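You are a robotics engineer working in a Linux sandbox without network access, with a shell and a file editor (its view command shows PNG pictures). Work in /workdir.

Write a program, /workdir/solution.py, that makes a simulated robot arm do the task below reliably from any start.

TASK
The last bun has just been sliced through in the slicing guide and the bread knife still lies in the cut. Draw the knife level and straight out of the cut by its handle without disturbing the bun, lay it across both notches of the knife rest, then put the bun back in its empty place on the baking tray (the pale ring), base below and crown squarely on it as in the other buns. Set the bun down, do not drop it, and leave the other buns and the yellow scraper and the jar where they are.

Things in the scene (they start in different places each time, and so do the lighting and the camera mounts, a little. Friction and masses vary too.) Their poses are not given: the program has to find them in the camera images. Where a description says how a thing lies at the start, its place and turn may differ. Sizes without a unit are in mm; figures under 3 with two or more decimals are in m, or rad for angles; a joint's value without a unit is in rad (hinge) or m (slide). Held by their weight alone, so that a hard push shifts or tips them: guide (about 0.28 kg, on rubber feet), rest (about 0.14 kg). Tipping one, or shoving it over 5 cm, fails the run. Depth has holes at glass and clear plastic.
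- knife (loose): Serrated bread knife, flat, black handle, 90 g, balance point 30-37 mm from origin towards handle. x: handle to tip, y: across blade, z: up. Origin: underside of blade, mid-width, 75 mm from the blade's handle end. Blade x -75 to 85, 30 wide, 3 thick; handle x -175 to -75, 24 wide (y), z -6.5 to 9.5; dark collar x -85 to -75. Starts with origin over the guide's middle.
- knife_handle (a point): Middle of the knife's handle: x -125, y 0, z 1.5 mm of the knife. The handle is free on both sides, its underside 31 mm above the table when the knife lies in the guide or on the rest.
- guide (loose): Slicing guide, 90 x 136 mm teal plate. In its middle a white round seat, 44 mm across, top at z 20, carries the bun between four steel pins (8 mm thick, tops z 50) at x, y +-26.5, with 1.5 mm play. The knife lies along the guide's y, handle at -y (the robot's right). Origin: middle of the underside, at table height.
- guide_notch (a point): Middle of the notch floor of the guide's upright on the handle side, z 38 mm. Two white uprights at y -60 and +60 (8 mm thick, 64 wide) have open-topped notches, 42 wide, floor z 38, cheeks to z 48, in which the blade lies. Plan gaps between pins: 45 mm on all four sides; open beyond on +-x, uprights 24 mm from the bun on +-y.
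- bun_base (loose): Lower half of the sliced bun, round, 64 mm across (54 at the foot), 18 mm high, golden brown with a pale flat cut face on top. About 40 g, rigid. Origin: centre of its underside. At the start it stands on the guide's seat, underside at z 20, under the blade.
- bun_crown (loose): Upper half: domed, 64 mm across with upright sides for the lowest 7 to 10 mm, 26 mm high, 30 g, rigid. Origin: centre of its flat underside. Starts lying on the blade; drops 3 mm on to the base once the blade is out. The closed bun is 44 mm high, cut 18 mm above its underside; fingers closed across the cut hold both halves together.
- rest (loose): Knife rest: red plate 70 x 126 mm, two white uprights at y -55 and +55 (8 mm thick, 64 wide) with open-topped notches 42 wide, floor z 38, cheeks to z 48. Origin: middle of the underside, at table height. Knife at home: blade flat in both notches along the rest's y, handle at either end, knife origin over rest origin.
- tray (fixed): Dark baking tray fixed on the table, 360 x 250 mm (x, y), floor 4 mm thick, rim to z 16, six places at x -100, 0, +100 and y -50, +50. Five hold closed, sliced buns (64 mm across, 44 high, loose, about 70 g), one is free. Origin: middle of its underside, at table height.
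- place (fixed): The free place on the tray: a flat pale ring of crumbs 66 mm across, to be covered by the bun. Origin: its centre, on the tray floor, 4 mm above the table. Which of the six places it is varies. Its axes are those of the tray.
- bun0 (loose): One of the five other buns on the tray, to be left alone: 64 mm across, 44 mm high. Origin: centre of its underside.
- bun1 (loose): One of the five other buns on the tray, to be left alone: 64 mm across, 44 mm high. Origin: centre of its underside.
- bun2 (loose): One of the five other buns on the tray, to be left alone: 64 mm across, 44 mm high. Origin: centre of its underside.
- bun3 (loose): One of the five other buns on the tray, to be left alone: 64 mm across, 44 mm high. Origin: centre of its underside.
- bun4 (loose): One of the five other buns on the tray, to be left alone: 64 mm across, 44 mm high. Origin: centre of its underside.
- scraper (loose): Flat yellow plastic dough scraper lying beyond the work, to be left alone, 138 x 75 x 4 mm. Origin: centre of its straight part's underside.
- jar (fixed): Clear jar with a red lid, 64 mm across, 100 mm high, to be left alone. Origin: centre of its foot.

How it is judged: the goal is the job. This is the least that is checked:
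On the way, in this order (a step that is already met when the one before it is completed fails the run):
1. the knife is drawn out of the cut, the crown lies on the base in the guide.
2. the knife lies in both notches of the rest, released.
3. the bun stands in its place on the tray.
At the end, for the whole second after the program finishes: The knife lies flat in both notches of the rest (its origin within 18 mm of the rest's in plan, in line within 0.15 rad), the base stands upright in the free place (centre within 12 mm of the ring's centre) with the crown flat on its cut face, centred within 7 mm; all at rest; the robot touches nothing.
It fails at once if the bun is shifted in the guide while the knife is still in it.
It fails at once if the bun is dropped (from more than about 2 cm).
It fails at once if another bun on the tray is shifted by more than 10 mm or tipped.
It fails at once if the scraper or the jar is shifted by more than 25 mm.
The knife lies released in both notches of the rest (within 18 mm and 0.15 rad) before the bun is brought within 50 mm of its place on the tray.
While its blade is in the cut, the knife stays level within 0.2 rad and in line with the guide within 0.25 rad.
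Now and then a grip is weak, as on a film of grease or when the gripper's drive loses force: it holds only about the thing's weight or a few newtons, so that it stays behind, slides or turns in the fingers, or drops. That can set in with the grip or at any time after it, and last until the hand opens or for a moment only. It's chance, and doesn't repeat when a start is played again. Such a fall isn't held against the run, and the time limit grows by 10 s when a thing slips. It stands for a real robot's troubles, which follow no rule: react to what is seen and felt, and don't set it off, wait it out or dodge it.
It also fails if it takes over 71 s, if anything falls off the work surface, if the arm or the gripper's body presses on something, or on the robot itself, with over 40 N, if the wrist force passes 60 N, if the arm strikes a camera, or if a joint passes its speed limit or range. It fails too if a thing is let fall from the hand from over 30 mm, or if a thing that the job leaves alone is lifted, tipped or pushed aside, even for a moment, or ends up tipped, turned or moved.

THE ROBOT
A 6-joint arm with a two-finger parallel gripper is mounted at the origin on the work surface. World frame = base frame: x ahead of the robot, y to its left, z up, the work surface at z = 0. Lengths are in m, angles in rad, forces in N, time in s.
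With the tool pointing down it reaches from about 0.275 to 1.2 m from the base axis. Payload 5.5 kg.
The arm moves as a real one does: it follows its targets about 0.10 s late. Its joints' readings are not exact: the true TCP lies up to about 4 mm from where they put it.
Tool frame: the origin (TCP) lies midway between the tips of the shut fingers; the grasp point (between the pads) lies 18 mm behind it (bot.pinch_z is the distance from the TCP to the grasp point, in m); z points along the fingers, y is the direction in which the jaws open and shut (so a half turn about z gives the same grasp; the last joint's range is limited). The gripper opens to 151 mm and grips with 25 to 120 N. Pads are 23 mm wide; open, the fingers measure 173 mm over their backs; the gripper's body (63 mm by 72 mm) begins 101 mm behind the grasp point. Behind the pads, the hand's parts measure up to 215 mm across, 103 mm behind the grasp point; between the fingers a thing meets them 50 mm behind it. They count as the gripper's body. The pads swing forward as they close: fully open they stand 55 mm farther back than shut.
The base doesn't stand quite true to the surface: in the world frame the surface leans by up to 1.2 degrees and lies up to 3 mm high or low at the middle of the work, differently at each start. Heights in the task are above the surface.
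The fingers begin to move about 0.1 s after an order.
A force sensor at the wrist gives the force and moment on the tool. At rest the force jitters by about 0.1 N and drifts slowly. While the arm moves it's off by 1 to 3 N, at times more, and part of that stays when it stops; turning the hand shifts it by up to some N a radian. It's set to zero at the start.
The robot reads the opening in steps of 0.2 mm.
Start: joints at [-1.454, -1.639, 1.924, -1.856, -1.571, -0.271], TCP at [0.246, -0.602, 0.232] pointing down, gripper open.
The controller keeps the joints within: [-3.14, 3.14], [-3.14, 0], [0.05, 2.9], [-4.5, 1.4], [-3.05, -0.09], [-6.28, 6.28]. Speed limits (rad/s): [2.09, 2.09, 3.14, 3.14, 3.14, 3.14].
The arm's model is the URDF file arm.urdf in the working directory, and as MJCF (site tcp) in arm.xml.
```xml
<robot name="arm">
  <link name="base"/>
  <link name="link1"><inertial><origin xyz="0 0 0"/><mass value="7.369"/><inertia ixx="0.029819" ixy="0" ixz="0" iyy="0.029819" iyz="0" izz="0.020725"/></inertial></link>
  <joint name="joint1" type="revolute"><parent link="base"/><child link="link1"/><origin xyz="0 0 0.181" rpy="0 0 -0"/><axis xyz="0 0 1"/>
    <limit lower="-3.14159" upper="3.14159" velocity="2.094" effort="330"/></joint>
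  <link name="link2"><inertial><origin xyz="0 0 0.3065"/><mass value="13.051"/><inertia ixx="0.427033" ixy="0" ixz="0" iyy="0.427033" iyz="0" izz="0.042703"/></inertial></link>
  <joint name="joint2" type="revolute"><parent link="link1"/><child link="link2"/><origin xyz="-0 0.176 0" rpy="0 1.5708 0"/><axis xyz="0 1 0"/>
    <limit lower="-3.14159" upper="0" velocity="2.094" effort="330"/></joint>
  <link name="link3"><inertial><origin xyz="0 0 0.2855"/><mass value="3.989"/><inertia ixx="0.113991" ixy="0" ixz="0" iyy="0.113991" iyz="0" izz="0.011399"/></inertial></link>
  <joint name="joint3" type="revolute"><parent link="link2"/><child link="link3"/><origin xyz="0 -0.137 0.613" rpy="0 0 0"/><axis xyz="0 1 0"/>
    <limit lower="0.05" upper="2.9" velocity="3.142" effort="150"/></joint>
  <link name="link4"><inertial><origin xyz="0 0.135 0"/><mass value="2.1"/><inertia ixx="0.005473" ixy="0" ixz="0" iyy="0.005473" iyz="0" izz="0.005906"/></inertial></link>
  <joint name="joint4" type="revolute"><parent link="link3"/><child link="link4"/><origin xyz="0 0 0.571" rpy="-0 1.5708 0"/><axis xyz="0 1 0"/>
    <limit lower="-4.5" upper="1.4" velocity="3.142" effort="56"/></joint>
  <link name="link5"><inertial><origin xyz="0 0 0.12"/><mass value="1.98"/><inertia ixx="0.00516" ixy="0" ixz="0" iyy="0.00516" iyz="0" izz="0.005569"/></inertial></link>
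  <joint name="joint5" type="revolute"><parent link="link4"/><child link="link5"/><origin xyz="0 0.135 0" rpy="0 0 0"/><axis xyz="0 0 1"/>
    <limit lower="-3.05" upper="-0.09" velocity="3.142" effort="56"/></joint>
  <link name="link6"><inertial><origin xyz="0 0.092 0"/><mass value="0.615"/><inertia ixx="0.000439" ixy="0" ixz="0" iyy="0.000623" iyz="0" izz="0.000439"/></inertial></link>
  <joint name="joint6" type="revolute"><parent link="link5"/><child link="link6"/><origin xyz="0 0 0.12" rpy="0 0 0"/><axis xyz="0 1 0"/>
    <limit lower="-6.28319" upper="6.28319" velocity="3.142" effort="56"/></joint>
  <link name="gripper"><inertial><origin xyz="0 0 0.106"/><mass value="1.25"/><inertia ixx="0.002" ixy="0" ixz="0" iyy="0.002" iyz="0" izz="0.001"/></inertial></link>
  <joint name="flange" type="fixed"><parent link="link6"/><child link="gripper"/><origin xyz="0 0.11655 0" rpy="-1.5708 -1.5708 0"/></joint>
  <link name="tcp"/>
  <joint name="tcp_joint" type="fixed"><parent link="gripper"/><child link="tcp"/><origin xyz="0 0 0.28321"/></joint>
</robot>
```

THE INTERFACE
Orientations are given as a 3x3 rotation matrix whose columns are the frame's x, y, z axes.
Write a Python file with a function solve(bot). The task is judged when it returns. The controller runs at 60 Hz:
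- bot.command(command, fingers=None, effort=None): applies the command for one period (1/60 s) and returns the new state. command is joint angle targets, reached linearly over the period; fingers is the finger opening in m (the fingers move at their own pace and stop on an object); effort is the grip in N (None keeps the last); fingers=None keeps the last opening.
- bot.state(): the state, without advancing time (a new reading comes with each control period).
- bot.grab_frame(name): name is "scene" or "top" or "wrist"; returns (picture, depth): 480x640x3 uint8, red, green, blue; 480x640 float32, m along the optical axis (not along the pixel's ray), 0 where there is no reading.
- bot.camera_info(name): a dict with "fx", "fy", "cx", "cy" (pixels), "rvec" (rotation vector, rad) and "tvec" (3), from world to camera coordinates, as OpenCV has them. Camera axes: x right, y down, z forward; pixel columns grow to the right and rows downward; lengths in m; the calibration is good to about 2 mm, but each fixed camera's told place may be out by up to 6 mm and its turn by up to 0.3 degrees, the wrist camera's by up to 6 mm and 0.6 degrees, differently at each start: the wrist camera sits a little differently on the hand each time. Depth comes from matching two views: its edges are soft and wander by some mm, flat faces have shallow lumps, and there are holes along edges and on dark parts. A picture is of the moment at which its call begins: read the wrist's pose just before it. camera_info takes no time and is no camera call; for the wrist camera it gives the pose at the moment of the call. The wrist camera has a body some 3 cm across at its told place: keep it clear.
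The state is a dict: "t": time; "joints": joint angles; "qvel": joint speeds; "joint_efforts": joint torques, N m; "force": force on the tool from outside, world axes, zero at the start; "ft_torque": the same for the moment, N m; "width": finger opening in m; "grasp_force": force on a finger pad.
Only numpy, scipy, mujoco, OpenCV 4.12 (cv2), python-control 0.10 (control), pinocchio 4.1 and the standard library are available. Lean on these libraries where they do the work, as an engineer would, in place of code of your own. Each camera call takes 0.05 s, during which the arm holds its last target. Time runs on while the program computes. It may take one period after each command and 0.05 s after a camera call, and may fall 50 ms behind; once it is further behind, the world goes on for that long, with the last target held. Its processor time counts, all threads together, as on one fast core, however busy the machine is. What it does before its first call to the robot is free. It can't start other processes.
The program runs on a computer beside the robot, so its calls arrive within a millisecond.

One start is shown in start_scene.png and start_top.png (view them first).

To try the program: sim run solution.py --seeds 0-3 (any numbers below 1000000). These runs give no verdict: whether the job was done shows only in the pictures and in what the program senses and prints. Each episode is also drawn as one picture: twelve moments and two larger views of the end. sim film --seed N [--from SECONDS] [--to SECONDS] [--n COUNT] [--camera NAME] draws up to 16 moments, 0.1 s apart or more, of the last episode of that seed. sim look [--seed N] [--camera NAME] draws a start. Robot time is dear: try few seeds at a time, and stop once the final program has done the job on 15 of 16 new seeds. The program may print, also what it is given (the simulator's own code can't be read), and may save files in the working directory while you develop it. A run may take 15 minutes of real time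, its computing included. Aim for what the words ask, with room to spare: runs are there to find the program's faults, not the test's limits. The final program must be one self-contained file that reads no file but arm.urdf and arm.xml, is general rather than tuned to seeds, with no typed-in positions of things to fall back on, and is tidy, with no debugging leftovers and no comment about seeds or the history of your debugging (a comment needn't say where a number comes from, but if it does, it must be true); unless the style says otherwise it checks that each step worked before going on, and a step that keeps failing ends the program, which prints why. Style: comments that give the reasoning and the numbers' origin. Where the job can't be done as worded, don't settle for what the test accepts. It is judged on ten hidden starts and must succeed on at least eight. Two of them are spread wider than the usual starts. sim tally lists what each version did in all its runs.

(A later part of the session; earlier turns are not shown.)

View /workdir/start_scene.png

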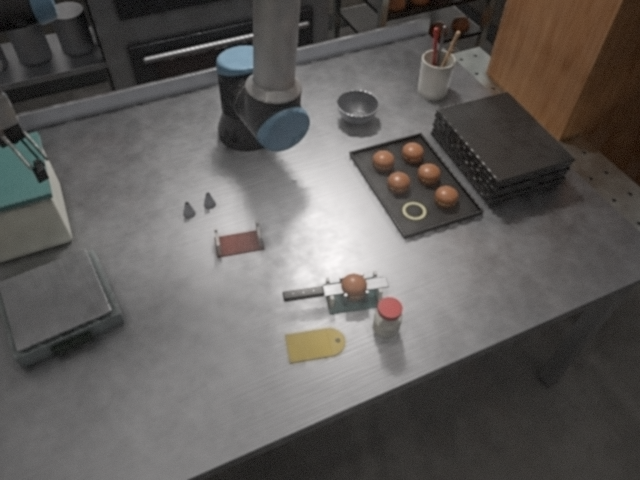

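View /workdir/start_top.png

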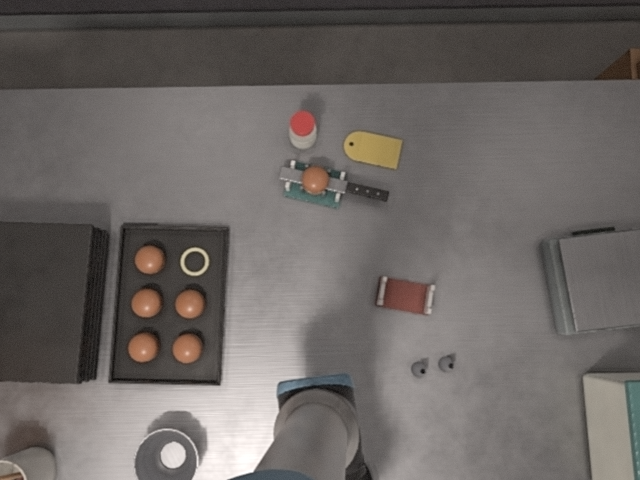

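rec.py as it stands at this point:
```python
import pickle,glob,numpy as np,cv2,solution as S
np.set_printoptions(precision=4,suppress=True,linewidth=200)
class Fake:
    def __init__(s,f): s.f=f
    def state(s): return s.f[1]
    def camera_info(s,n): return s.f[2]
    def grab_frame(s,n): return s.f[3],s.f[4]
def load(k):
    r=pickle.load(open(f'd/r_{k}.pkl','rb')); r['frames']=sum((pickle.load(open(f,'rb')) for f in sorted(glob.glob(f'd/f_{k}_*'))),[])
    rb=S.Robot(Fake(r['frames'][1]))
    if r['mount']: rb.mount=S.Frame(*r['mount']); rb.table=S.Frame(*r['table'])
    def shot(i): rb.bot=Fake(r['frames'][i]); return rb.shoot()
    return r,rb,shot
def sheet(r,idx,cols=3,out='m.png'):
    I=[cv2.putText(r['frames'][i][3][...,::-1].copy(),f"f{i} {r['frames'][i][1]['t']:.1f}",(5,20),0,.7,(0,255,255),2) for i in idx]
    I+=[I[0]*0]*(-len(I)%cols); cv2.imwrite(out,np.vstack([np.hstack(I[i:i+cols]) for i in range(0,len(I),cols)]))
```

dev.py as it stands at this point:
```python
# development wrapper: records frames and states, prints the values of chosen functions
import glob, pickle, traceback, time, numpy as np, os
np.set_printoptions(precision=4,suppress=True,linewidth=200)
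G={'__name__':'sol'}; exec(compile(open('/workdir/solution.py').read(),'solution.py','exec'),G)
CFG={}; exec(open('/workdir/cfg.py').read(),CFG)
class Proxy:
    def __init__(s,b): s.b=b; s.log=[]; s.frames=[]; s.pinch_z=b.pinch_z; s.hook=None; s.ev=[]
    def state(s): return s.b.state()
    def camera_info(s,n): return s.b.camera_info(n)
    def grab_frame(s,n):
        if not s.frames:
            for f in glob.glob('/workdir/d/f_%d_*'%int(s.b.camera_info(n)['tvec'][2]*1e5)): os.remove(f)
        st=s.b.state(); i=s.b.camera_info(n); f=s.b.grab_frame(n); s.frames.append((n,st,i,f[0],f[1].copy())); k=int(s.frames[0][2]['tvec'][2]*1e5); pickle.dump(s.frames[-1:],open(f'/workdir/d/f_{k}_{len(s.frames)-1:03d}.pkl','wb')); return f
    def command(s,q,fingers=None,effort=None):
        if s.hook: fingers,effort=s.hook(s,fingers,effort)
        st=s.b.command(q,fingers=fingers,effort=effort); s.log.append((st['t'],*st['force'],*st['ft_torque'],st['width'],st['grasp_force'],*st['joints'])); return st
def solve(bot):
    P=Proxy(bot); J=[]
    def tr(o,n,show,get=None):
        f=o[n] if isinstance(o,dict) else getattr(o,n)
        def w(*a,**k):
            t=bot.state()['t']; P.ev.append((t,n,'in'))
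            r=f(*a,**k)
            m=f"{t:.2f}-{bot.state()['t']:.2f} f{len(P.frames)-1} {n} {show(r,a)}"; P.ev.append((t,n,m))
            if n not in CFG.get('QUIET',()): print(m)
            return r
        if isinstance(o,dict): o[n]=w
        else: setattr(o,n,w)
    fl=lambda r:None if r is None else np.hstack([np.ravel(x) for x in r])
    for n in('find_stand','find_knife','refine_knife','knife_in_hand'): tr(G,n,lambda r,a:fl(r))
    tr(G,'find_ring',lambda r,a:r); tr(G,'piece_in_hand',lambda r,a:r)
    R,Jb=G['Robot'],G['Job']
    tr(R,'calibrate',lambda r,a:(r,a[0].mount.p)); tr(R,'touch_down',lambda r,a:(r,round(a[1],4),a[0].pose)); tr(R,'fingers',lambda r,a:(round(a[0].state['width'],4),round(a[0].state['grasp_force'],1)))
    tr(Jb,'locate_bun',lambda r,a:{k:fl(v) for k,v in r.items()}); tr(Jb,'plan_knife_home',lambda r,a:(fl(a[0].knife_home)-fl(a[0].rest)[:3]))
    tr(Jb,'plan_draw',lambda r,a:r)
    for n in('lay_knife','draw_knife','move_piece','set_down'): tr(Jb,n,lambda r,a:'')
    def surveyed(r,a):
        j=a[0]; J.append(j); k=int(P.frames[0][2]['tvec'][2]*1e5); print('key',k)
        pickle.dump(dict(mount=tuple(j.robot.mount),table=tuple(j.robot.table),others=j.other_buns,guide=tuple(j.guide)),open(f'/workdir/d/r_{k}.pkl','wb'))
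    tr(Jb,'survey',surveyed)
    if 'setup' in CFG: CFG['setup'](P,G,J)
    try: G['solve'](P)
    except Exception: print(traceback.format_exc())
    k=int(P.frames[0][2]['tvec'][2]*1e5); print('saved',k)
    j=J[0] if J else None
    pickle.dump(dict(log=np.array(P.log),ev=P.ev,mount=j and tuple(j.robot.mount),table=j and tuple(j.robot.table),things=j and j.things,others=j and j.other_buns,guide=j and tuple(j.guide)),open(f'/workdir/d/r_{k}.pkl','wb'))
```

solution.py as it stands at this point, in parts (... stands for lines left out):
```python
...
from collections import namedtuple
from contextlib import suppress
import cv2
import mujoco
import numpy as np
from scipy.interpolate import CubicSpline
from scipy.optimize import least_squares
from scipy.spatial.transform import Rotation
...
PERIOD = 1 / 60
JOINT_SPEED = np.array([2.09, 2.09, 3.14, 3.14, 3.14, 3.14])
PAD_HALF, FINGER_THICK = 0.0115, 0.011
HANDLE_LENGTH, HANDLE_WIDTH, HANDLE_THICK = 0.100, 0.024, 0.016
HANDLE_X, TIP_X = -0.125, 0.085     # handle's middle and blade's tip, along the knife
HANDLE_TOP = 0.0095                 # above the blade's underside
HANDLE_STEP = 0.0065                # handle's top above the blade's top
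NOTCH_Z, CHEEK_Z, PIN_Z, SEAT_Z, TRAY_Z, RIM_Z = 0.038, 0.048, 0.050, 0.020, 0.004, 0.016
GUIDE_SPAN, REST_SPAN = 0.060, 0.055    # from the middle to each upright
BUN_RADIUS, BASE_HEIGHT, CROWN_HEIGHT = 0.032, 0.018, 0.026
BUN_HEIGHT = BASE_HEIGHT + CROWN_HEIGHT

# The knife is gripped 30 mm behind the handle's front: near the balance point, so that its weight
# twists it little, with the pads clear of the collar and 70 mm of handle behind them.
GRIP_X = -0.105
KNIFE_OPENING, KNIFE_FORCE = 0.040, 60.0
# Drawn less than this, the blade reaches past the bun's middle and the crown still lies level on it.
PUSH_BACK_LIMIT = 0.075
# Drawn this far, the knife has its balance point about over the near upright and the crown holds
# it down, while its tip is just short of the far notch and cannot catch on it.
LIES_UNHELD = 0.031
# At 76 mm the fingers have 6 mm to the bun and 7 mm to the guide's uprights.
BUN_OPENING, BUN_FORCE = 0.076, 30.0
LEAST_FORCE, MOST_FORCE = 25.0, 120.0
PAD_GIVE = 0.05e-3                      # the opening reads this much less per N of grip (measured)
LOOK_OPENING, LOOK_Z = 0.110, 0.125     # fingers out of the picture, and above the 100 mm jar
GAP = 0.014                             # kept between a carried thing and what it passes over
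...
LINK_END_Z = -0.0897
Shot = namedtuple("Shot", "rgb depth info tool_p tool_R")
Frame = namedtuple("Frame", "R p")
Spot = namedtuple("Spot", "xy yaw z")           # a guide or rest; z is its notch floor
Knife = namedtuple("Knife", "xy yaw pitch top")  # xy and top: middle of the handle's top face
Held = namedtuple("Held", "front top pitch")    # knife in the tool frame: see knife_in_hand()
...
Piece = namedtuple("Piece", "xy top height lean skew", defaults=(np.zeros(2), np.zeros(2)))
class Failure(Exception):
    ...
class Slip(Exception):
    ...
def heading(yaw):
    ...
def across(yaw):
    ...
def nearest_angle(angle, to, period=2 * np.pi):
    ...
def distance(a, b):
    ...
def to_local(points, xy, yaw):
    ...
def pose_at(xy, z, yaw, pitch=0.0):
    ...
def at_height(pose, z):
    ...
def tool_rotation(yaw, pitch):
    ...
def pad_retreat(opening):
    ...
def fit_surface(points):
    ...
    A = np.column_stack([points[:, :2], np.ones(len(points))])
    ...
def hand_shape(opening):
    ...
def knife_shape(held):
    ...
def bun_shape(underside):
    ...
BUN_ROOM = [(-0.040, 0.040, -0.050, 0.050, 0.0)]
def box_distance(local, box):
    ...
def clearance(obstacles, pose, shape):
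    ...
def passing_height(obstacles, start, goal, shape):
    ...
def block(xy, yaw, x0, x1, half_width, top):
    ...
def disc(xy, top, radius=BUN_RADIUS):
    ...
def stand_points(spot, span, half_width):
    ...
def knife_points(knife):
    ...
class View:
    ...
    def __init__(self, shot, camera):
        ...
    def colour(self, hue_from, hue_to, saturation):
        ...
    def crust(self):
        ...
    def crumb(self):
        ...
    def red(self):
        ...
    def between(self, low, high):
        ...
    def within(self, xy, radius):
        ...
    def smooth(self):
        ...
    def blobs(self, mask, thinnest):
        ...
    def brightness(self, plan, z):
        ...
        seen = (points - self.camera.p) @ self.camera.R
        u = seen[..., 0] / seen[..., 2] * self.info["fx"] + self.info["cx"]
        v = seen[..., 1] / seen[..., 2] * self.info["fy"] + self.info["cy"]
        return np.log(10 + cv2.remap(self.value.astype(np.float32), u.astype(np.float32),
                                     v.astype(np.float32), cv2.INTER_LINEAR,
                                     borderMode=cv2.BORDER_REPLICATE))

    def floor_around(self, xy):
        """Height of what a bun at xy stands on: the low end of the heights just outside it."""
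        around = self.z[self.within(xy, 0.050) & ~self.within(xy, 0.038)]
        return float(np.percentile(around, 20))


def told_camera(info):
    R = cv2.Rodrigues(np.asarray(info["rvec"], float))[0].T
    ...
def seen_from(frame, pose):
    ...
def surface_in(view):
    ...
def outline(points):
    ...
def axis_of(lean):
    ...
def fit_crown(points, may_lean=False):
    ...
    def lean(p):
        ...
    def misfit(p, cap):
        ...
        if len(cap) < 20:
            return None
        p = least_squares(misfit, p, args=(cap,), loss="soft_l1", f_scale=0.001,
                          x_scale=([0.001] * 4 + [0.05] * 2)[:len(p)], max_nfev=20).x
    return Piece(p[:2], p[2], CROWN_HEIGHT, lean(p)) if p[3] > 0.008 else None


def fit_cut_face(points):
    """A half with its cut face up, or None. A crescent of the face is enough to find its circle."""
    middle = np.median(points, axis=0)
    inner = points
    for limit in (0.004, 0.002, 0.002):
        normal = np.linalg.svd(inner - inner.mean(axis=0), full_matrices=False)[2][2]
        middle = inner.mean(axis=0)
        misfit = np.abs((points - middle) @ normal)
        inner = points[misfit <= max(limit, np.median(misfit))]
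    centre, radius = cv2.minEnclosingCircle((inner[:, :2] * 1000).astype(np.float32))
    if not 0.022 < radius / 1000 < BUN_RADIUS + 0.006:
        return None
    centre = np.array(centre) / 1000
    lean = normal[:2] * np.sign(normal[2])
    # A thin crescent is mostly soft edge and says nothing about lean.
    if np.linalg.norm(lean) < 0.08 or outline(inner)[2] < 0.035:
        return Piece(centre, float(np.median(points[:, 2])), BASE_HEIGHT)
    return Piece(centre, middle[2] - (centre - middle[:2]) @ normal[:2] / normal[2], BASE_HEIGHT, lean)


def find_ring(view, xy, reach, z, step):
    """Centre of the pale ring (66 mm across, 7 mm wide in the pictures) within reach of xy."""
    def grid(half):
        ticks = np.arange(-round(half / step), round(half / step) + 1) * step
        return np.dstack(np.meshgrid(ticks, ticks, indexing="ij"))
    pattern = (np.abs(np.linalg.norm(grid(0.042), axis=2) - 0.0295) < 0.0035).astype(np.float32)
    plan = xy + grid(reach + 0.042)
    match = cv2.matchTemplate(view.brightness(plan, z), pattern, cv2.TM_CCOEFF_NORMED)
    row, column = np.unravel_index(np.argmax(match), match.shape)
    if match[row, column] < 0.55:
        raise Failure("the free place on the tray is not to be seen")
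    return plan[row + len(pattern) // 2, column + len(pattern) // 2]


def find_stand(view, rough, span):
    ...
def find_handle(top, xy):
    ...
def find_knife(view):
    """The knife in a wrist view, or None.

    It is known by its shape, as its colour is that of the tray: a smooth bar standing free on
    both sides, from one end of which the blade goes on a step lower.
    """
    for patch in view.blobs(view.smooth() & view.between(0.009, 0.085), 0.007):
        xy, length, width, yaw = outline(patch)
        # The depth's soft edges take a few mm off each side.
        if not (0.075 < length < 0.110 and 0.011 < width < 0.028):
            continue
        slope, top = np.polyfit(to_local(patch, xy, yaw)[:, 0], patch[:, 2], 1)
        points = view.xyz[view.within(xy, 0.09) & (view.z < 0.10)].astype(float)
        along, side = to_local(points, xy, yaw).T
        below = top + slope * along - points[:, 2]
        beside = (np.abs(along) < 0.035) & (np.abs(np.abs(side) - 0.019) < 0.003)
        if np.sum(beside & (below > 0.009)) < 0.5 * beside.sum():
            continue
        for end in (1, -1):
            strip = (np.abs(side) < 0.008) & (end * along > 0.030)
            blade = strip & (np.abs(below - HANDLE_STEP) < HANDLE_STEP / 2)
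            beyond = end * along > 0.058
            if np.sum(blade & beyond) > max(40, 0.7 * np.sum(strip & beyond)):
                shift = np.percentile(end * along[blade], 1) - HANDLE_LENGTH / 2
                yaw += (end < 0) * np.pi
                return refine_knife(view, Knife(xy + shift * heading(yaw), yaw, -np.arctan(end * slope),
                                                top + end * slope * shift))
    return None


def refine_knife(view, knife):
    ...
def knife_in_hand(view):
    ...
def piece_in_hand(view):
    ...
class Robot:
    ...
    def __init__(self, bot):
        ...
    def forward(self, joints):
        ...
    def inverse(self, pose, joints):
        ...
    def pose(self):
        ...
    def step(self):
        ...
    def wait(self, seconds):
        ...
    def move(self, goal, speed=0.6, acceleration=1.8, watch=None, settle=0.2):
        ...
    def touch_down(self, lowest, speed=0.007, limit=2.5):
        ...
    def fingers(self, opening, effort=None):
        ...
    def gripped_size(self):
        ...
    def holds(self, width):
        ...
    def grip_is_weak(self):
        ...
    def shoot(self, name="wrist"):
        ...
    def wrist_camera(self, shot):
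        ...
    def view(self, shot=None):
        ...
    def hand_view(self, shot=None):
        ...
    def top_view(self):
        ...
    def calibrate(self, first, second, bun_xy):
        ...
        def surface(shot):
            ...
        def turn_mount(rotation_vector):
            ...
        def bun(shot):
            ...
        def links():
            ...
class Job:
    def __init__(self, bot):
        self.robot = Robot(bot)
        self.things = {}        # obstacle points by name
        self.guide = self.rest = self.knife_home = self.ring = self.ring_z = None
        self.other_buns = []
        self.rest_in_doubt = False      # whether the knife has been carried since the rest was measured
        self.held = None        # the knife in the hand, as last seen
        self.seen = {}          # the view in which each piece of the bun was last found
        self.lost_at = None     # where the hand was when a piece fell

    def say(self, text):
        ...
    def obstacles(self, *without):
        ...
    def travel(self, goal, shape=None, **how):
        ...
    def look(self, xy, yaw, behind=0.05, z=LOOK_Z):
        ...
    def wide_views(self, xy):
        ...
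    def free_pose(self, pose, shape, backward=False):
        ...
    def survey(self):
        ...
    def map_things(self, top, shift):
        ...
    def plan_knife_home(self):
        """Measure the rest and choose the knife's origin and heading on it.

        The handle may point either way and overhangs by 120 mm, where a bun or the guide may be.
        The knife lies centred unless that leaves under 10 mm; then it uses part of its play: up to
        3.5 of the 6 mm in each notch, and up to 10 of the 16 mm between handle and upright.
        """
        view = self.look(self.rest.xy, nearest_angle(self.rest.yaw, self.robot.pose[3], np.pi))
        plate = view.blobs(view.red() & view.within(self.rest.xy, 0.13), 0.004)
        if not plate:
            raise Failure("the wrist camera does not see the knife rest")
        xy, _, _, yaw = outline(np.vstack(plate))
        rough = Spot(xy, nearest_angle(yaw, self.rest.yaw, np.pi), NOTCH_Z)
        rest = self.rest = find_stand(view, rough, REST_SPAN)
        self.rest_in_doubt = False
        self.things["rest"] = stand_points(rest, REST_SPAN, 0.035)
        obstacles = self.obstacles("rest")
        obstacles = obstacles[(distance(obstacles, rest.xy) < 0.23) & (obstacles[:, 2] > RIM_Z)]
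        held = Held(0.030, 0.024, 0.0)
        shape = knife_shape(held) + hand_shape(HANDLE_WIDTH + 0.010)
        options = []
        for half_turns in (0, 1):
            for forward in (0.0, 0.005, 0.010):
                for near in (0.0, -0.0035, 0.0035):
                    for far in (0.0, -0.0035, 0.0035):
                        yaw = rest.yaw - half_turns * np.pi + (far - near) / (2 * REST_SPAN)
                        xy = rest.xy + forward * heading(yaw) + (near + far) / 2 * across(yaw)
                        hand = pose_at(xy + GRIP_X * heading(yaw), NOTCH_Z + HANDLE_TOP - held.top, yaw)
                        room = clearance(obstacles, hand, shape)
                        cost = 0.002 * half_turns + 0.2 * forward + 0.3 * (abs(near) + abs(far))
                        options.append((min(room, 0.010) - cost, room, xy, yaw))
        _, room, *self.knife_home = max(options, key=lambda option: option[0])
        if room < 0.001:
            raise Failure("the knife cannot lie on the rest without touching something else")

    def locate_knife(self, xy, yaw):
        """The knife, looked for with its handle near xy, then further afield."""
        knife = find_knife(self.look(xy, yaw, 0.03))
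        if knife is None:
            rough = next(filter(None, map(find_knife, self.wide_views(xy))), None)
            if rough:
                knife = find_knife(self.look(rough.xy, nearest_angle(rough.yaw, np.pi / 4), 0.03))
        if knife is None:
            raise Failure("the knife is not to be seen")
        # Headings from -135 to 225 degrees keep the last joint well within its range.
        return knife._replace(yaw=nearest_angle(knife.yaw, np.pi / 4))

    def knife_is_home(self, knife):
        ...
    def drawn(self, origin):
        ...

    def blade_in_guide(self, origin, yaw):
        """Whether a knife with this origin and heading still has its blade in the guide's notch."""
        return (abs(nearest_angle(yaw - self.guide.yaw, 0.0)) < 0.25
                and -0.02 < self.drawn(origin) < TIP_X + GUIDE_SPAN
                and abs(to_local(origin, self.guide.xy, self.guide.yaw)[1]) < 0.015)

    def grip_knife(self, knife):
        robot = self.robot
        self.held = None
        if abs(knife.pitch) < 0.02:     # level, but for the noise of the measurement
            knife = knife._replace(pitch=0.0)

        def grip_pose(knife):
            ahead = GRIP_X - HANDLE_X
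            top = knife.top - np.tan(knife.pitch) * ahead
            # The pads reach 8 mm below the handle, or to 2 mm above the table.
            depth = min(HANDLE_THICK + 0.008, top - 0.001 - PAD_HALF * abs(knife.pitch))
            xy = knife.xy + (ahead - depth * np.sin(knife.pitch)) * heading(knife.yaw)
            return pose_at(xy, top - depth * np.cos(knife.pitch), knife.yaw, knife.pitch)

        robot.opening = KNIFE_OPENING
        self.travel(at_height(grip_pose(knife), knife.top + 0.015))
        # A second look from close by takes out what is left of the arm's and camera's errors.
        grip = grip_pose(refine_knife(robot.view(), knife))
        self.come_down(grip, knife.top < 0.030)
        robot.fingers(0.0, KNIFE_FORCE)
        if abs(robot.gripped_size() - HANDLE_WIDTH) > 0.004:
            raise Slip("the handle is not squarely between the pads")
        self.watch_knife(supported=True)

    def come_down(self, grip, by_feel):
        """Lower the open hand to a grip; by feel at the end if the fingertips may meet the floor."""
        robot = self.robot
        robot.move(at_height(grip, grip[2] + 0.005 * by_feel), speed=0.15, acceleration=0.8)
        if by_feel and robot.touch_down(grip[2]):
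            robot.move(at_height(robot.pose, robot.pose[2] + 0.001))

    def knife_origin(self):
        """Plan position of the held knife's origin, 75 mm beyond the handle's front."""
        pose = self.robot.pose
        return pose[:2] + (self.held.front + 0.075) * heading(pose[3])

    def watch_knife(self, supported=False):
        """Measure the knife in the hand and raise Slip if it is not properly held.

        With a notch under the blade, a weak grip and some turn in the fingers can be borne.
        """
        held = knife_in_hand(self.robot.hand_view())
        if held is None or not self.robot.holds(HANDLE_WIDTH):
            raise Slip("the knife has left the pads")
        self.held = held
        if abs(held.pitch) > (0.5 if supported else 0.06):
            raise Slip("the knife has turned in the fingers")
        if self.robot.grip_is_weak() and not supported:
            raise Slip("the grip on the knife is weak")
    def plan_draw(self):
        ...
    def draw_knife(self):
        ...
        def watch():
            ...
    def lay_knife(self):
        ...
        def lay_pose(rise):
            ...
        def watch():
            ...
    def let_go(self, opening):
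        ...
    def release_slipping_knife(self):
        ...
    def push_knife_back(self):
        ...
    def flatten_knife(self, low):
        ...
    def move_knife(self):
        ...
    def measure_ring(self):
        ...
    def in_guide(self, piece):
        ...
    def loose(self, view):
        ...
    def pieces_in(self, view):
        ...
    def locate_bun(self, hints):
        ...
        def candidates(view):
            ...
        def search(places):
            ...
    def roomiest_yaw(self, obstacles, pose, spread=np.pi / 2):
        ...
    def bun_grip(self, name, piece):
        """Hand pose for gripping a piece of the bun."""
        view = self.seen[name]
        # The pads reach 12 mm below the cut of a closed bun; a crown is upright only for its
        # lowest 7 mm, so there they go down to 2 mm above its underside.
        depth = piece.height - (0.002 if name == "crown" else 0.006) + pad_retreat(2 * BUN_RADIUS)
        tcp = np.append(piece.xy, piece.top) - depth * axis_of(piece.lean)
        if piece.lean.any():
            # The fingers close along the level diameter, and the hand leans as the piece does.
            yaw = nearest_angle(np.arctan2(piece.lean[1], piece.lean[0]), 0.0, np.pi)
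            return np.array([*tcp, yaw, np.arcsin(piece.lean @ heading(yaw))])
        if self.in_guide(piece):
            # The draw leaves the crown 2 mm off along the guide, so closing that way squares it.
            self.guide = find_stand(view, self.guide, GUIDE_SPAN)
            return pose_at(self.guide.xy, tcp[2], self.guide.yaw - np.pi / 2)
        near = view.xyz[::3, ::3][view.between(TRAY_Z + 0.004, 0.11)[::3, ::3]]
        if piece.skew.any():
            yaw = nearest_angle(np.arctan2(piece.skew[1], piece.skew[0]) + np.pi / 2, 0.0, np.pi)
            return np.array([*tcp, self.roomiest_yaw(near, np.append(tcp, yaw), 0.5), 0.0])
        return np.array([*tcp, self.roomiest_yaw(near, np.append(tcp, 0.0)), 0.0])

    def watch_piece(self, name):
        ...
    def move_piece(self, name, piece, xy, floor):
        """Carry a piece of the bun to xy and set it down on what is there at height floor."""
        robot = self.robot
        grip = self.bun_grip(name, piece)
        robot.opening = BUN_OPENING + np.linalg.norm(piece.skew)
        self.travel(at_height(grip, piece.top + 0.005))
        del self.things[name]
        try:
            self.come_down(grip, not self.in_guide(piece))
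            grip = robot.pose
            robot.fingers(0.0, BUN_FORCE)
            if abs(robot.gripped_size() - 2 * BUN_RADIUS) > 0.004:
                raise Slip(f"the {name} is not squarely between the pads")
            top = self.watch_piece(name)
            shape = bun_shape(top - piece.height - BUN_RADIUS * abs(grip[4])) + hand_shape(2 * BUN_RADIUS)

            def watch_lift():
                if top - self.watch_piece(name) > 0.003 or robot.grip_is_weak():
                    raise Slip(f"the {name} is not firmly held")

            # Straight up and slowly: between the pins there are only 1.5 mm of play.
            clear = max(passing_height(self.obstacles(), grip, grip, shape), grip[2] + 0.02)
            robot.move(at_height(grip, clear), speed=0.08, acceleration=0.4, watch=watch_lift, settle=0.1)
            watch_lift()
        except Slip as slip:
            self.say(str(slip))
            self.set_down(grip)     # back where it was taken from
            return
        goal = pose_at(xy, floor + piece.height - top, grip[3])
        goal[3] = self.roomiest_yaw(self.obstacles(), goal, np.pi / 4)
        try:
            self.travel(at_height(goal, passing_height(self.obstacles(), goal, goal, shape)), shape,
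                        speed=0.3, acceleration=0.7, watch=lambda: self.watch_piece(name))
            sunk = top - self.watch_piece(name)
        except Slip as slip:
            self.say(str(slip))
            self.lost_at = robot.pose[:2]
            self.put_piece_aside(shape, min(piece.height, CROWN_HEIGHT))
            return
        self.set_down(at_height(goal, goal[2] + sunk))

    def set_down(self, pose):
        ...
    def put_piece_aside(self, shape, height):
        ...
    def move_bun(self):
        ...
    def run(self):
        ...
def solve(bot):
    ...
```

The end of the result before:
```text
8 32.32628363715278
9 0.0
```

```bash
cd /workdir; sim run dev.py --seeds 3,5,106,107
```

```text
seed 3: stopped at 71.00 s: out of time (71.0 s, 0.15 s of it while the program computed)
  peaks (forces smoothed over 0.04 s; joint_speed as a share of its limit): {'wrist_N': 9.83, 'joint_speed': 0.69}
  printed:
    modes [['lay_knife', 2.75, 9, 0.02385], ['high', 0, 0, 0]]
    key 114657
    5.39-6.33 f3 plan_knife_home [0. 0. 0.]
    7.36-7.36 f4 find_knife [ 0.5414 -0.1564  1.3247  0.0043  0.0478]
    9.24-9.24 f6 plan_draw (array([ 0.5453, -0.1368,  0.0248,  1.3247,  0.    ]), np.float64(0.161))
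     13.7 s  the knife is out of the cut
     16.9 s  the knife has drooped into the rest
    17.66-18.31 f32 touch_down (True, np.float64(0.0224), array([ 0.6973, -0.1549,  0.0233,  1.5663, -0.    ]))
    20.01-20.01 f33 find_knife [ 0.6982 -0.1741  1.5676  0.0037  0.0468]
     20.0 s  the knife lies on the rest
    22.49-23.76 f35 locate_bun {'bun': array([ 0.5704, -0.0355,  0.0644,  0.044 ,  0.    ,  0.    ,  0.    ,  0.    ])}
     27.8 s  the base has parted from the crown
    31.19-32.26 f44 touch_down (False, np.float64(-0.0011), array([ 0.5888,  0.0965, -0.0011, -0.2458, -0.    ]))
    32.26-33.04 f44 touch_down (True, np.float64(-0.0091), array([ 0.5887,  0.0965, -0.0047, -0.2458,  0.    ]))
    34.02-35.74 f46 locate_bun {'crown': array([0.5898, 0.0963, 0.026 , 0.026 , 0.    , 0.    , 0.    , 0.    ]), 'base': array([ 0.5701, -0.0333,  0.0384,  0.018 ,  0.    ,  0.    ,  0.    ,  0.    ])}
    42.67-43.76 f62 touch_down (False, np.float64(0.0079), array([ 0.5143,  0.2736,  0.0079, -0.0705, -0.    ]))
    43.76-44.51 f62 touch_down (True, np.float64(-0.0001), array([ 0.5143,  0.2736,  0.0046, -0.0705,  0.0001]))
    45.48-47.27 f64 locate_bun {'base': array([0.5135, 0.2731, 0.023 , 0.018 , 0.    , 0.    , 0.    , 0.    ]), 'crown': array([0.5895, 0.0961, 0.0263, 0.026 , 0.    , 0.    , 0.    , 0.    ])}
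    49.26-50.17 f64 touch_down (False, np.float64(-0.0046), array([ 0.5895,  0.0961, -0.0046,  0.8727, -0.    ]))
    54.33-55.26 f77 touch_down (False, np.float64(0.0225), array([ 0.5205,  0.2791,  0.0225,  0.8727, -0.    ]))
    55.26-56.09 f77 touch_down (True, np.float64(0.0145), array([0.5204, 0.2791, 0.0186, 0.8727, 0.    ]))
    57.08-57.81 f78 locate_bun {'crown': array([0.5213, 0.2786, 0.0488, 0.026 , 0.    , 0.    , 0.    , 0.    ]), 'base': array([0.5012, 0.265 , 0.0226, 0.018 , 0.    , 0.    , 0.    , 0.    ])}
    59.78-60.70 f78 touch_down (False, np.float64(0.0179), array([ 0.5213,  0.2786,  0.0179, -0.3491, -0.    ]))
    63.92-64.85 f88 touch_down (False, np.float64(-0.0007), array([ 0.3683,  0.2846, -0.0007, -0.3491, -0.    ]))
    64.85-65.43 f88 touch_down (True, np.float64(-0.0087), array([ 0.3683,  0.2846, -0.0029, -0.3491,  0.0001]))
    66.42-68.12 f90 locate_bun {'crown': array([0.368 , 0.2856, 0.0277, 0.026 , 0.    , 0.    , 0.    , 0.    ]), 'base': array([0.5142, 0.2731, 0.023 , 0.018 , 0.    , 0.    , 0.    , 0.    ])}
    69.65-70.57 f90 touch_down (False, np.float64(-0.0032), array([ 0.368 ,  0.2856, -0.0032, -0.1745, -0.    ]))
seed 5: stopped at 28.47 s: the force at the wrist passed 60 N (28.47 s, 0.14 s of it while the program computed)
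  peaks (forces smoothed over 0.04 s; joint_speed as a share of its limit): {'wrist_N': 60.21, 'joint_speed': 0.69}
  printed:
    modes [['lay_knife', 3.0, 0.25, 0.028], ['set_down', 0.3, 0.15, 0.067]]
    key 114229
    5.04-5.99 f3 plan_knife_home [ 0.      0.     -3.2052]
    7.22-7.22 f4 find_knife [ 0.5085 -0.2541  1.5477  0.0041  0.0474]
    9.11-9.11 f6 plan_draw (array([ 0.5083, -0.2341,  0.0244,  1.5517,  0.    ]), np.float64(0.161))
     13.5 s  the knife is out of the cut
     17.0 s  the grip on the knife is weak
    19.19-19.19 f34 find_knife None
    20.16-20.16 f35 find_knife [ 0.5166 -0.0766  6.0327  0.2103  0.0677]
    21.12-21.12 f36 find_knife [ 0.5114 -0.0754  6.0366  0.2031  0.0675]
    21.12-22.98 f37 plan_knife_home [ 0.      0.     -3.2052]
     25.6 s  the hand has met something
    27.23-27.23 f39 find_knife [ 0.5161 -0.0773  6.0279  0.2125  0.0668]
seed 106: ran (52.7 s, 0.1 s of it while the program computed)
  peaks (forces smoothed over 0.04 s; joint_speed as a share of its limit): {'wrist_N': 8.0, 'joint_speed': 0.69}
  printed:
    modes [['draw_knife', 2.3, 9, 0.0241]]
    key 110606
    5.10-6.23 f3 plan_knife_home [0. 0. 0.]
    7.50-7.50 f4 find_knife [ 0.5885 -0.3091  1.2757  0.0035  0.0478]
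    9.38-9.38 f6 plan_draw (array([ 0.5931, -0.2896,  0.0248,  1.2797,  0.    ]), np.float64(0.146))
     14.7 s  the knife has left the pads
    16.87-16.87 f26 find_knife None
    17.83-17.83 f27 find_knife [ 0.5614 -0.4039  1.2796 -0.144   0.0231]
    18.82-18.82 f28 find_knife [ 0.5599 -0.4041  1.2804 -0.1509  0.0233]
    20.33-21.25 f29 touch_down (False, np.float64(0.003), array([ 0.5655, -0.3812,  0.003 ,  1.2804, -0.1509]))
    21.63-21.63 f30 plan_draw (array([ 0.5655, -0.3812,  0.0255,  1.2804,  0.    ]), np.float64(0.146))
     23.9 s  the knife is out of the cut
    28.63-29.33 f49 touch_down (True, np.float64(0.0248), array([ 0.4174, -0.1074,  0.0252,  1.3726, -0.004 ]))
    31.02-31.02 f50 find_knife [ 0.4143 -0.1283  1.3683  0.0017  0.0483]
     31.0 s  the knife lies on the rest
    33.28-34.88 f52 locate_bun {'bun': array([ 0.6229, -0.1909,  0.0647,  0.044 ,  0.    ,  0.    ,  0.    ,  0.    ])}
     37.2 s  the bun is not firmly held
    37.17-37.25 f54 touch_down (False, np.float64(0.0228), array([ 0.6233, -0.1893,  0.0203, -0.2995,  0.    ]))
    37.25-38.25 f54 touch_down (False, np.float64(0.0148), array([ 0.6233, -0.1893,  0.0148, -0.2995, -0.    ]))
    39.22-39.97 f55 locate_bun {'bun': array([ 0.6228, -0.1902,  0.0644,  0.044 ,  0.    ,  0.    ,  0.    ,  0.    ])}
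    47.75-48.83 f74 touch_down (False, np.float64(0.0094), array([ 0.4908,  0.2218,  0.0094, -0.8209, -0.    ]))
    48.83-49.67 f74 touch_down (True, np.float64(0.0014), array([ 0.4908,  0.2217,  0.0055, -0.8209,  0.0001]))
    50.63-51.40 f75 locate_bun {'bun': array([0.4905, 0.2227, 0.0499, 0.044 , 0.    , 0.    , 0.    , 0.    ])}
     51.4 s  the bun stands in its place
    saved 110606
seed 107: ran (34.34 s, 0.09 s of it while the program computed)
  peaks (forces smoothed over 0.04 s; joint_speed as a share of its limit): {'wrist_N': 6.17, 'joint_speed': 0.69}
  printed:
    modes []
    key 114872
    5.56-6.74 f3 plan_knife_home [0. 0. 0.]
    7.64-7.64 f4 find_knife [ 0.5881 -0.0647  2.0296  0.0019  0.0471]
    9.53-9.53 f6 plan_draw (array([ 0.5787, -0.0471,  0.0241,  2.0296,  0.    ]), np.float64(0.126))
     13.1 s  the knife is out of the cut
    16.31-17.01 f26 touch_down (False, np.float64(0.0226), array([ 0.6981, -0.218 ,  0.0226,  1.4472, -0.0086]))
    18.71-18.71 f27 find_knife [ 0.6962 -0.238   1.4453  0.0048  0.0466]
     18.7 s  the knife lies on the rest
    21.19-22.43 f29 locate_bun {'bun': array([0.5329, 0.0462, 0.0642, 0.044 , 0.    , 0.    , 0.    , 0.    ])}
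    29.26-30.34 f45 touch_down (False, np.float64(0.0087), array([0.5321, 0.3416, 0.0087, 0.4585, 0.    ]))
    30.34-31.31 f45 touch_down (True, np.float64(0.0007), array([0.532 , 0.3416, 0.0038, 0.4585, 0.0001]))
    32.27-33.04 f46 locate_bun {'bun': array([0.5319, 0.3413, 0.0483, 0.044 , 0.    , 0.    , 0.    , 0.    ])}
     33.0 s  the bun stands in its place
    saved 114872
seed 3 drawn, picture: /workdir/pics/film_61_3.png
seed 5 drawn, picture: /workdir/pics/film_61_5.png
seed 106 drawn, picture: /workdir/pics/film_61_106.png
seed 107 drawn, picture: /workdir/pics/film_61_107.png
4 run
```

```bash
cd /workdir; python - <<'E'
from rec import *
r,rb,shot=load(114229); r2,rb2,shot2=load(114657); r3,_,_=load(110606)
n=len(r['frames']); print(n); r['frames']+=[r2['frames'][78],r3['frames'][26]]
sheet(r,[34,36,38,n-1,n,n+1])
v=rb2.view(shot2(78)); b=v.blobs(v.crumb()&v.between(.011,.11),.004); print([(len(x),S.outline(x)) for x in b])
E
```

View /workdir/m.png

```text
41
[(489, (array([0.4946, 0.2594]), 0.051571956634521486, 0.017445289611816406, np.float64(2.147570772773944)))]
```

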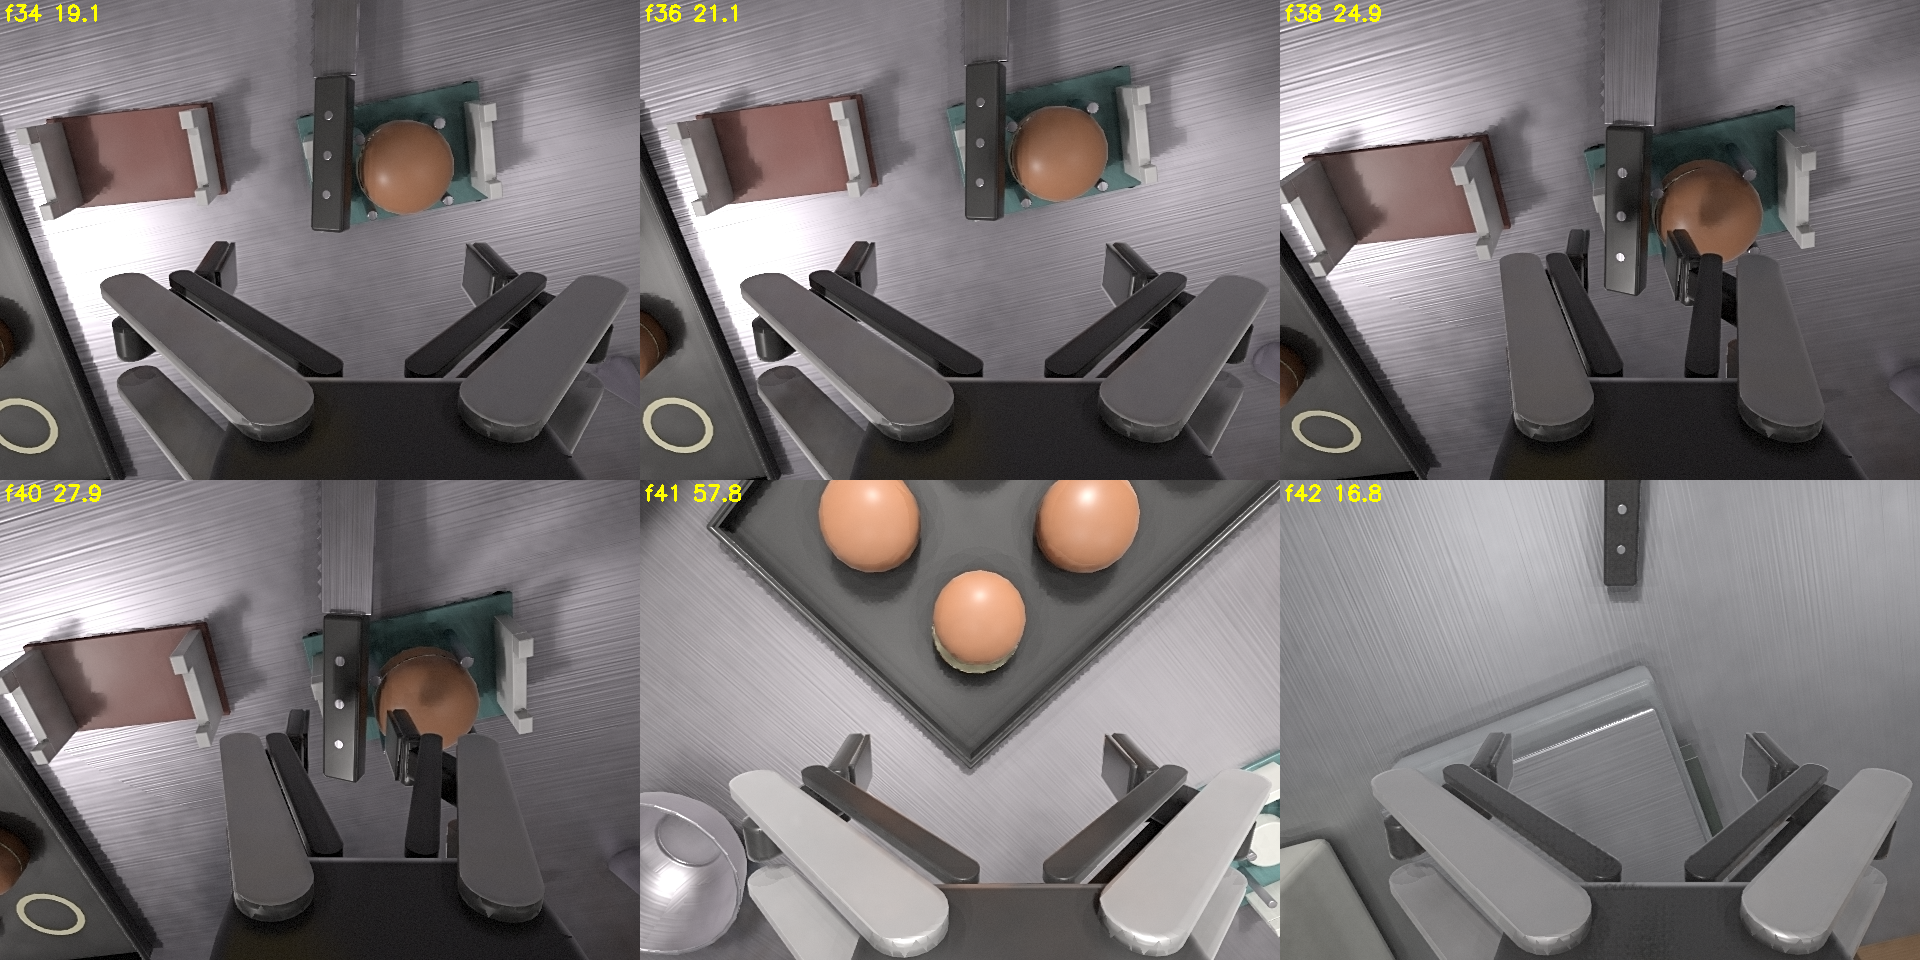

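```bash
cd /workdir; python - <<'E'
exec(open('ed.py').read())
cut("def fit_cut_face(","def find_ring(",'''def fit_cut_face(points):
    """A half with its cut face up, or None. A crescent of the face is enough to find its circle."""
    inner = points
    for limit in (0.004, 0.002, 0.002):
        middle = inner.mean(axis=0)
        normal = np.linalg.svd(inner - middle, full_matrices=False)[2][2]
        misfit = np.abs((points - middle) @ normal)
        inner = points[misfit <= max(limit, np.median(misfit))]
    centre, length, width, yaw = outline(inner)
    if not 0.035 < length < 2 * BUN_RADIUS + 0.012:
        return None
    if width < 0.048:
        # Partly covered: the corners of its hull lie on the rim, which curves to one side or the other.
        rim = cv2.convexHull(inner[:, :2].astype(np.float32))[:, 0]
        fits = [least_squares(lambda xy: distance(rim, xy) - BUN_RADIUS, centre + side * across(yaw),
                              loss="soft_l1", f_scale=0.001, x_scale=0.001) for side in (-0.02, 0.02)]
        centre = min(fits, key=lambda fit: fit.cost).x
    lean = normal[:2] * np.sign(normal[2])
    # A thin crescent is mostly soft edge and says nothing about lean.
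    if np.linalg.norm(lean) < 0.08 or width < 0.035:
        return Piece(centre, float(np.median(points[:, 2])), BASE_HEIGHT)
    return Piece(centre, middle[2] - (centre - middle[:2]) @ normal[:2] / normal[2], BASE_HEIGHT, lean)


''')
cut("    def grip_knife(","    def knife_origin(",'''    def grip_knife(self, knife):
        robot = self.robot
        self.held = None
        if abs(knife.pitch) < 0.02:     # level, but for the noise of the measurement
            knife = knife._replace(pitch=0.0)

        def grip_pose(knife, ahead, depth):
            """Pads this far ahead of the handle's middle and below its top, but 2 mm off the table."""
            top = knife.top - np.tan(knife.pitch) * ahead
            depth = min(depth, top - 0.001 - PAD_HALF * abs(knife.pitch))
            xy = knife.xy + (ahead - depth * np.sin(knife.pitch)) * heading(knife.yaw)
            return pose_at(xy, top - depth * np.cos(knife.pitch), knife.yaw, knife.pitch)

        # A fallen knife may have something beside its handle; then it is gripped higher or elsewhere.
        near = self.seen["knife"].things_near(knife.xy)
        near = near[np.abs(to_local(near, knife.xy, knife.yaw)[:, 1]) > 0.017]
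        fingers = hand_shape(KNIFE_OPENING) + hand_shape(HANDLE_WIDTH)
        options = []
        for shift in (0.0, 0.010, -0.015, -0.030, -0.045):
            for depth in (GRIP_DEPTH, HANDLE_THICK, 0.010):
                pose = grip_pose(knife, GRIP_X - HANDLE_X + shift, depth)
                room = clearance(near, at_height(pose, pose[2] - PAD_HALF * abs(knife.pitch)), fingers)
                options.append((min(room, 0.005) - 0.03 * abs(shift) + 0.1 * depth, room,
                                GRIP_X - HANDLE_X + shift, depth))
        _, room, *choice = max(options)

        robot.opening = KNIFE_OPENING
        self.travel(at_height(grip_pose(knife, *choice), knife.top + 0.015))
        # A second look from close by takes out what is left of the arm's and camera's errors.
        self.come_down(grip_pose(refine_knife(robot.view(), knife), *choice), room)
        robot.fingers(0.0, KNIFE_FORCE)
        if abs(robot.gripped_size() - HANDLE_WIDTH) > 0.004:
            raise Slip("the handle is not squarely between the pads")
        self.watch_knife(supported=True)

    def come_down(self, grip, room):
        """Lower the open hand to a grip: by feel if the fingers have little room or end near the floor."""
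        robot = self.robot
        by_feel = 0.030 if room < 0.003 else 0.005 if grip[2] < 0.015 else 0.0
        robot.move(at_height(grip, min(grip[2] + by_feel, robot.pose[2])), speed=0.15, acceleration=0.8)
        if by_feel and robot.touch_down(grip[2], speed=0.012 if room < 0.003 else 0.007):
            robot.move(at_height(robot.pose, robot.pose[2] + 0.001))

''')
rep("GRIP_X = -0.105\n","GRIP_X = -0.105\nGRIP_DEPTH = HANDLE_THICK + 0.008       # the fingertips reach 8 mm below the handle\n")
rep("held = Held(0.030, 0.024, 0.0)","held = Held(HANDLE_X + HANDLE_LENGTH / 2 - GRIP_X, GRIP_DEPTH, 0.0)")
rep('''    def floor_around(''','''    def things_near(self, xy):
        """Obstacle points around xy: what stands above the tray's floor, but not the hand."""
        return self.xyz[::2, ::2][(self.within(xy, 0.12) & self.between(TRAY_Z + 0.004, 0.11))[::2, ::2]]

    def floor_around(''')
cut("        knife = find_knife(self.look(xy, yaw, 0.03))","        # Headings from",'''        view = self.look(xy, yaw, 0.03)
        knife = find_knife(view)
        if knife is None:
            rough = next(filter(None, map(find_knife, self.wide_views(xy))), None)
            if rough:
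                view = self.look(rough.xy, nearest_angle(rough.yaw, np.pi / 4), 0.03)
                knife = find_knife(view) or rough
        if knife is None:
            raise Failure("the knife is not to be seen")
        self.seen["knife"] = view
''')
rep("# the view in which each piece of the bun was last found","# the view in which the knife and each piece of the bun were last found")
rep('''        near = view.xyz[::3, ::3][view.between(TRAY_Z + 0.004, 0.11)[::3, ::3]]
''','''        near = view.things_near(piece.xy)
''')
rep('''        robot.opening = BUN_OPENING + np.linalg.norm(piece.skew)
''','''        robot.opening = BUN_OPENING + np.linalg.norm(piece.skew)
        near = self.seen[name].things_near(piece.xy)
        room = clearance(near[distance(near, piece.xy) > robot.opening / 2], grip, hand_shape(robot.opening))
''')
rep("self.come_down(grip, not self.in_guide(piece))","self.come_down(grip, room)")
rep('''        if np.sum(beside & (below > 0.009)) < 0.5 * beside.sum():''','''        if np.sum(beside & (below > 0.007)) < 0.4 * beside.sum():''')
rep("between(0.009, 0.085)","between(0.009, 0.095)")
save()
s=open('dev.py').read().replace("    for n in('lay_knife'","    tr(Jb,'come_down',lambda r,a:(a[1],round(float(a[2]),4)))\n    for n in('lay_knife'"); open('dev.py','w').write(s)
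E
python - <<'E'
from rec import *
r,rb,shot=load(114657); v=rb.view(shot(78)); print([S.fit_cut_face(b) for b in v.blobs(v.crumb()&v.between(.011,.11),.004)])
for i in (46,63,64): v=rb.view(shot(i)); print([S.fit_cut_face(b) for b in v.blobs(v.crumb()&v.between(.011,.11),.004)])
r,rb,shot=load(114229); v=rb.view(shot(34)); print(S.find_knife(v),[np.round(S.outline(p)[1:3],3) for p in v.blobs(v.smooth() & v.between(0.009, 0.095), 0.007)])
# room at the ordinary bun grip
for k,i in ((110606,55),(114872,29),(111111,31),(111365,34)):
    r,rb,shot=load(k); J=S.Job(rb.bot); J.robot=rb; J.other_buns=r['others']; J.guide=S.Spot(*r['guide']); v=rb.view(shot(i)); p=list(J.pieces_in(v))[0][1]; J.seen['bun']=v
    g=J.bun_grip('bun',p); n=v.things_near(p.xy); print(S.clearance(n[S.distance(n,p.xy)>.038],g,S.hand_shape(.076)))
E
```

```text
[Piece(xy=array([0.5157, 0.2732]), top=0.022643769159913063, height=0.018, lean=array([0., 0.]), skew=array([0., 0.]))]
[Piece(xy=array([ 0.5711, -0.0337]), top=0.03838273510336876, height=0.018, lean=array([0., 0.]), skew=array([0., 0.]))]
[Piece(xy=array([0.5143, 0.2732]), top=0.02295923326164484, height=0.018, lean=array([0., 0.]), skew=array([0., 0.]))]
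[Piece(xy=array([0.5152, 0.2737]), top=0.022579899057745934, height=0.018, lean=array([0., 0.]), skew=array([0., 0.]))]
None [array([0.044, 0.042]), array([0.041, 0.023]), array([0.064, 0.017]), array([0.025, 0.015]), array([0.013, 0.008])]
0.005616260460787163
0.004905742898227511
0.005852333789784144
0.006148012558521356
```

```bash
cd /workdir; cat > modes.json <<'E'
{"114657":[["high",0,0,0]], "114229":[["lay_knife",3.0,0.25,0.028],["set_down",0.3,0.15,0.067]]}
E
sed -i "s/^QUIET=(/QUIET=('touch_down',/" cfg.py; sim run dev.py --seeds 3,5
```

```text
seed 3: ran (69.33 s, 0.1 s of it while the program computed)
  peaks (forces smoothed over 0.04 s; joint_speed as a share of its limit): {'wrist_N': 8.72, 'joint_speed': 0.69}
  printed:
    modes [['high', 0, 0, 0]]
    key 114657
    5.40-6.33 f3 plan_knife_home [0. 0. 0.]
    7.37-7.37 f4 find_knife [ 0.5414 -0.1557  1.325   0.0025  0.0479]
    8.13-8.87 f5 come_down (array([ 0.5453, -0.1361,  0.0239,  1.325 ,  0.    ]), 0.0275)
    9.25-9.25 f6 plan_draw (array([ 0.5453, -0.1361,  0.0249,  1.325 ,  0.    ]), np.float64(0.161))
     13.7 s  the knife is out of the cut
    20.02-20.02 f32 find_knife [ 0.6982 -0.1745  1.5679  0.0023  0.0467]
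     20.0 s  the knife lies on the rest
    22.50-23.77 f34 locate_bun {'bun': array([ 0.5702, -0.0356,  0.0646,  0.044 ,  0.    ,  0.    ,  0.    ,  0.    ])}
    24.47-25.18 f34 come_down (array([ 0.5705, -0.0338,  0.0332, -0.2461,  0.    ]), 0.005)
     27.8 s  the base has parted from the crown
    34.10-35.82 f45 locate_bun {'crown': array([0.5895, 0.0961, 0.0262, 0.026 , 0.    , 0.    , 0.    , 0.    ]), 'base': array([ 0.5703, -0.0332,  0.0384,  0.018 ,  0.    ,  0.    ,  0.    ,  0.    ])}
    36.75-37.37 f45 come_down (array([ 0.5712, -0.0337,  0.0195, -0.2502,  0.    ]), 0.0059)
    45.53-47.32 f63 locate_bun {'base': array([0.514 , 0.2733, 0.0229, 0.018 , 0.    , 0.    , 0.    , 0.    ]), 'crown': array([0.5895, 0.0958, 0.0263, 0.026 , 0.    , 0.    , 0.    , 0.    ])}
    48.62-50.22 f63 come_down (array([ 0.5895,  0.0958, -0.0046,  0.8727,  0.    ]), 0.0187)
    57.10-57.83 f77 locate_bun {'bun': array([0.519 , 0.2766, 0.049 , 0.044 , 0.    , 0.    , 0.0062, 0.0051])}
    59.53-61.23 f77 come_down (array([ 0.519 ,  0.2766,  0.0041, -0.8857,  0.    ]), 0.0236)
    67.27-68.03 f87 locate_bun {'bun': array([0.514 , 0.2739, 0.0489, 0.044 , 0.    , 0.    , 0.    , 0.    ])}
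     68.0 s  the bun stands in its place
    saved 114657
seed 5: ran (59.8 s, 0.23 s of it while the program computed)
  peaks (forces smoothed over 0.04 s; joint_speed as a share of its limit): {'wrist_N': 16.61, 'joint_speed': 0.69}
  printed:
    modes [['lay_knife', 3.0, 0.25, 0.028], ['set_down', 0.3, 0.15, 0.067]]
    key 114229
    5.05-6.00 f3 plan_knife_home [ 0.      0.     -3.2052]
    7.23-7.23 f4 find_knife [ 0.5085 -0.2542  1.5477  0.0005  0.0474]
    8.00-8.73 f5 come_down (array([ 0.5083, -0.2342,  0.0234,  1.5517,  0.    ]), 0.0242)
    9.12-9.12 f6 plan_draw (array([ 0.5083, -0.2342,  0.0244,  1.5517,  0.    ]), np.float64(0.161))
     13.5 s  the knife is out of the cut
     17.0 s  the grip on the knife is weak
    19.27-19.27 f34 find_knife [ 0.5304 -0.0836  6.0579  0.2047  0.0556]
    19.27-21.18 f35 plan_knife_home [ 0.      0.     -3.2052]
    23.32-25.27 f36 come_down (array([ 0.5453, -0.086 ,  0.028 , -0.2253,  0.2047]), 0.0)
     25.8 s  the handle is not squarely between the pads
    27.57-27.57 f37 find_knife [ 0.5288 -0.0921  6.06    0.2014  0.0555]
    28.47-30.45 f38 come_down (array([ 0.5438, -0.0949,  0.0279, -0.2232,  0.2014]), 0.0)
     30.9 s  the handle is not squarely between the pads
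    32.75-32.75 f39 find_knife [ 0.5254 -0.1086  6.0698  0.2018  0.0548]
    33.68-36.77 f40 come_down (array([ 0.5529, -0.114 ,  0.0389, -0.2094,  0.2018]), 0.0023)
    43.85-43.85 f54 find_knife [0.5811 0.1902 4.5195 0.006  0.048 ]
     43.8 s  the knife lies on the rest
    45.52-47.38 f56 locate_bun {'bun': array([ 0.5012, -0.1508,  0.0642,  0.044 ,  0.    ,  0.    ,  0.    ,  0.    ])}
    48.92-49.75 f56 come_down (array([ 0.5012, -0.1508,  0.0193,  1.5708,  0.    ]), 0.0123)
    57.63-58.50 f77 locate_bun {'bun': array([0.3345, 0.2594, 0.05  , 0.044 , 0.    , 0.    , 0.    , 0.    ])}
     58.5 s  the bun stands in its place
    saved 114229
seed 3 drawn, picture: /workdir/pics/film_63_3.png
seed 5 drawn, picture: /workdir/pics/film_63_5.png
2 run
```

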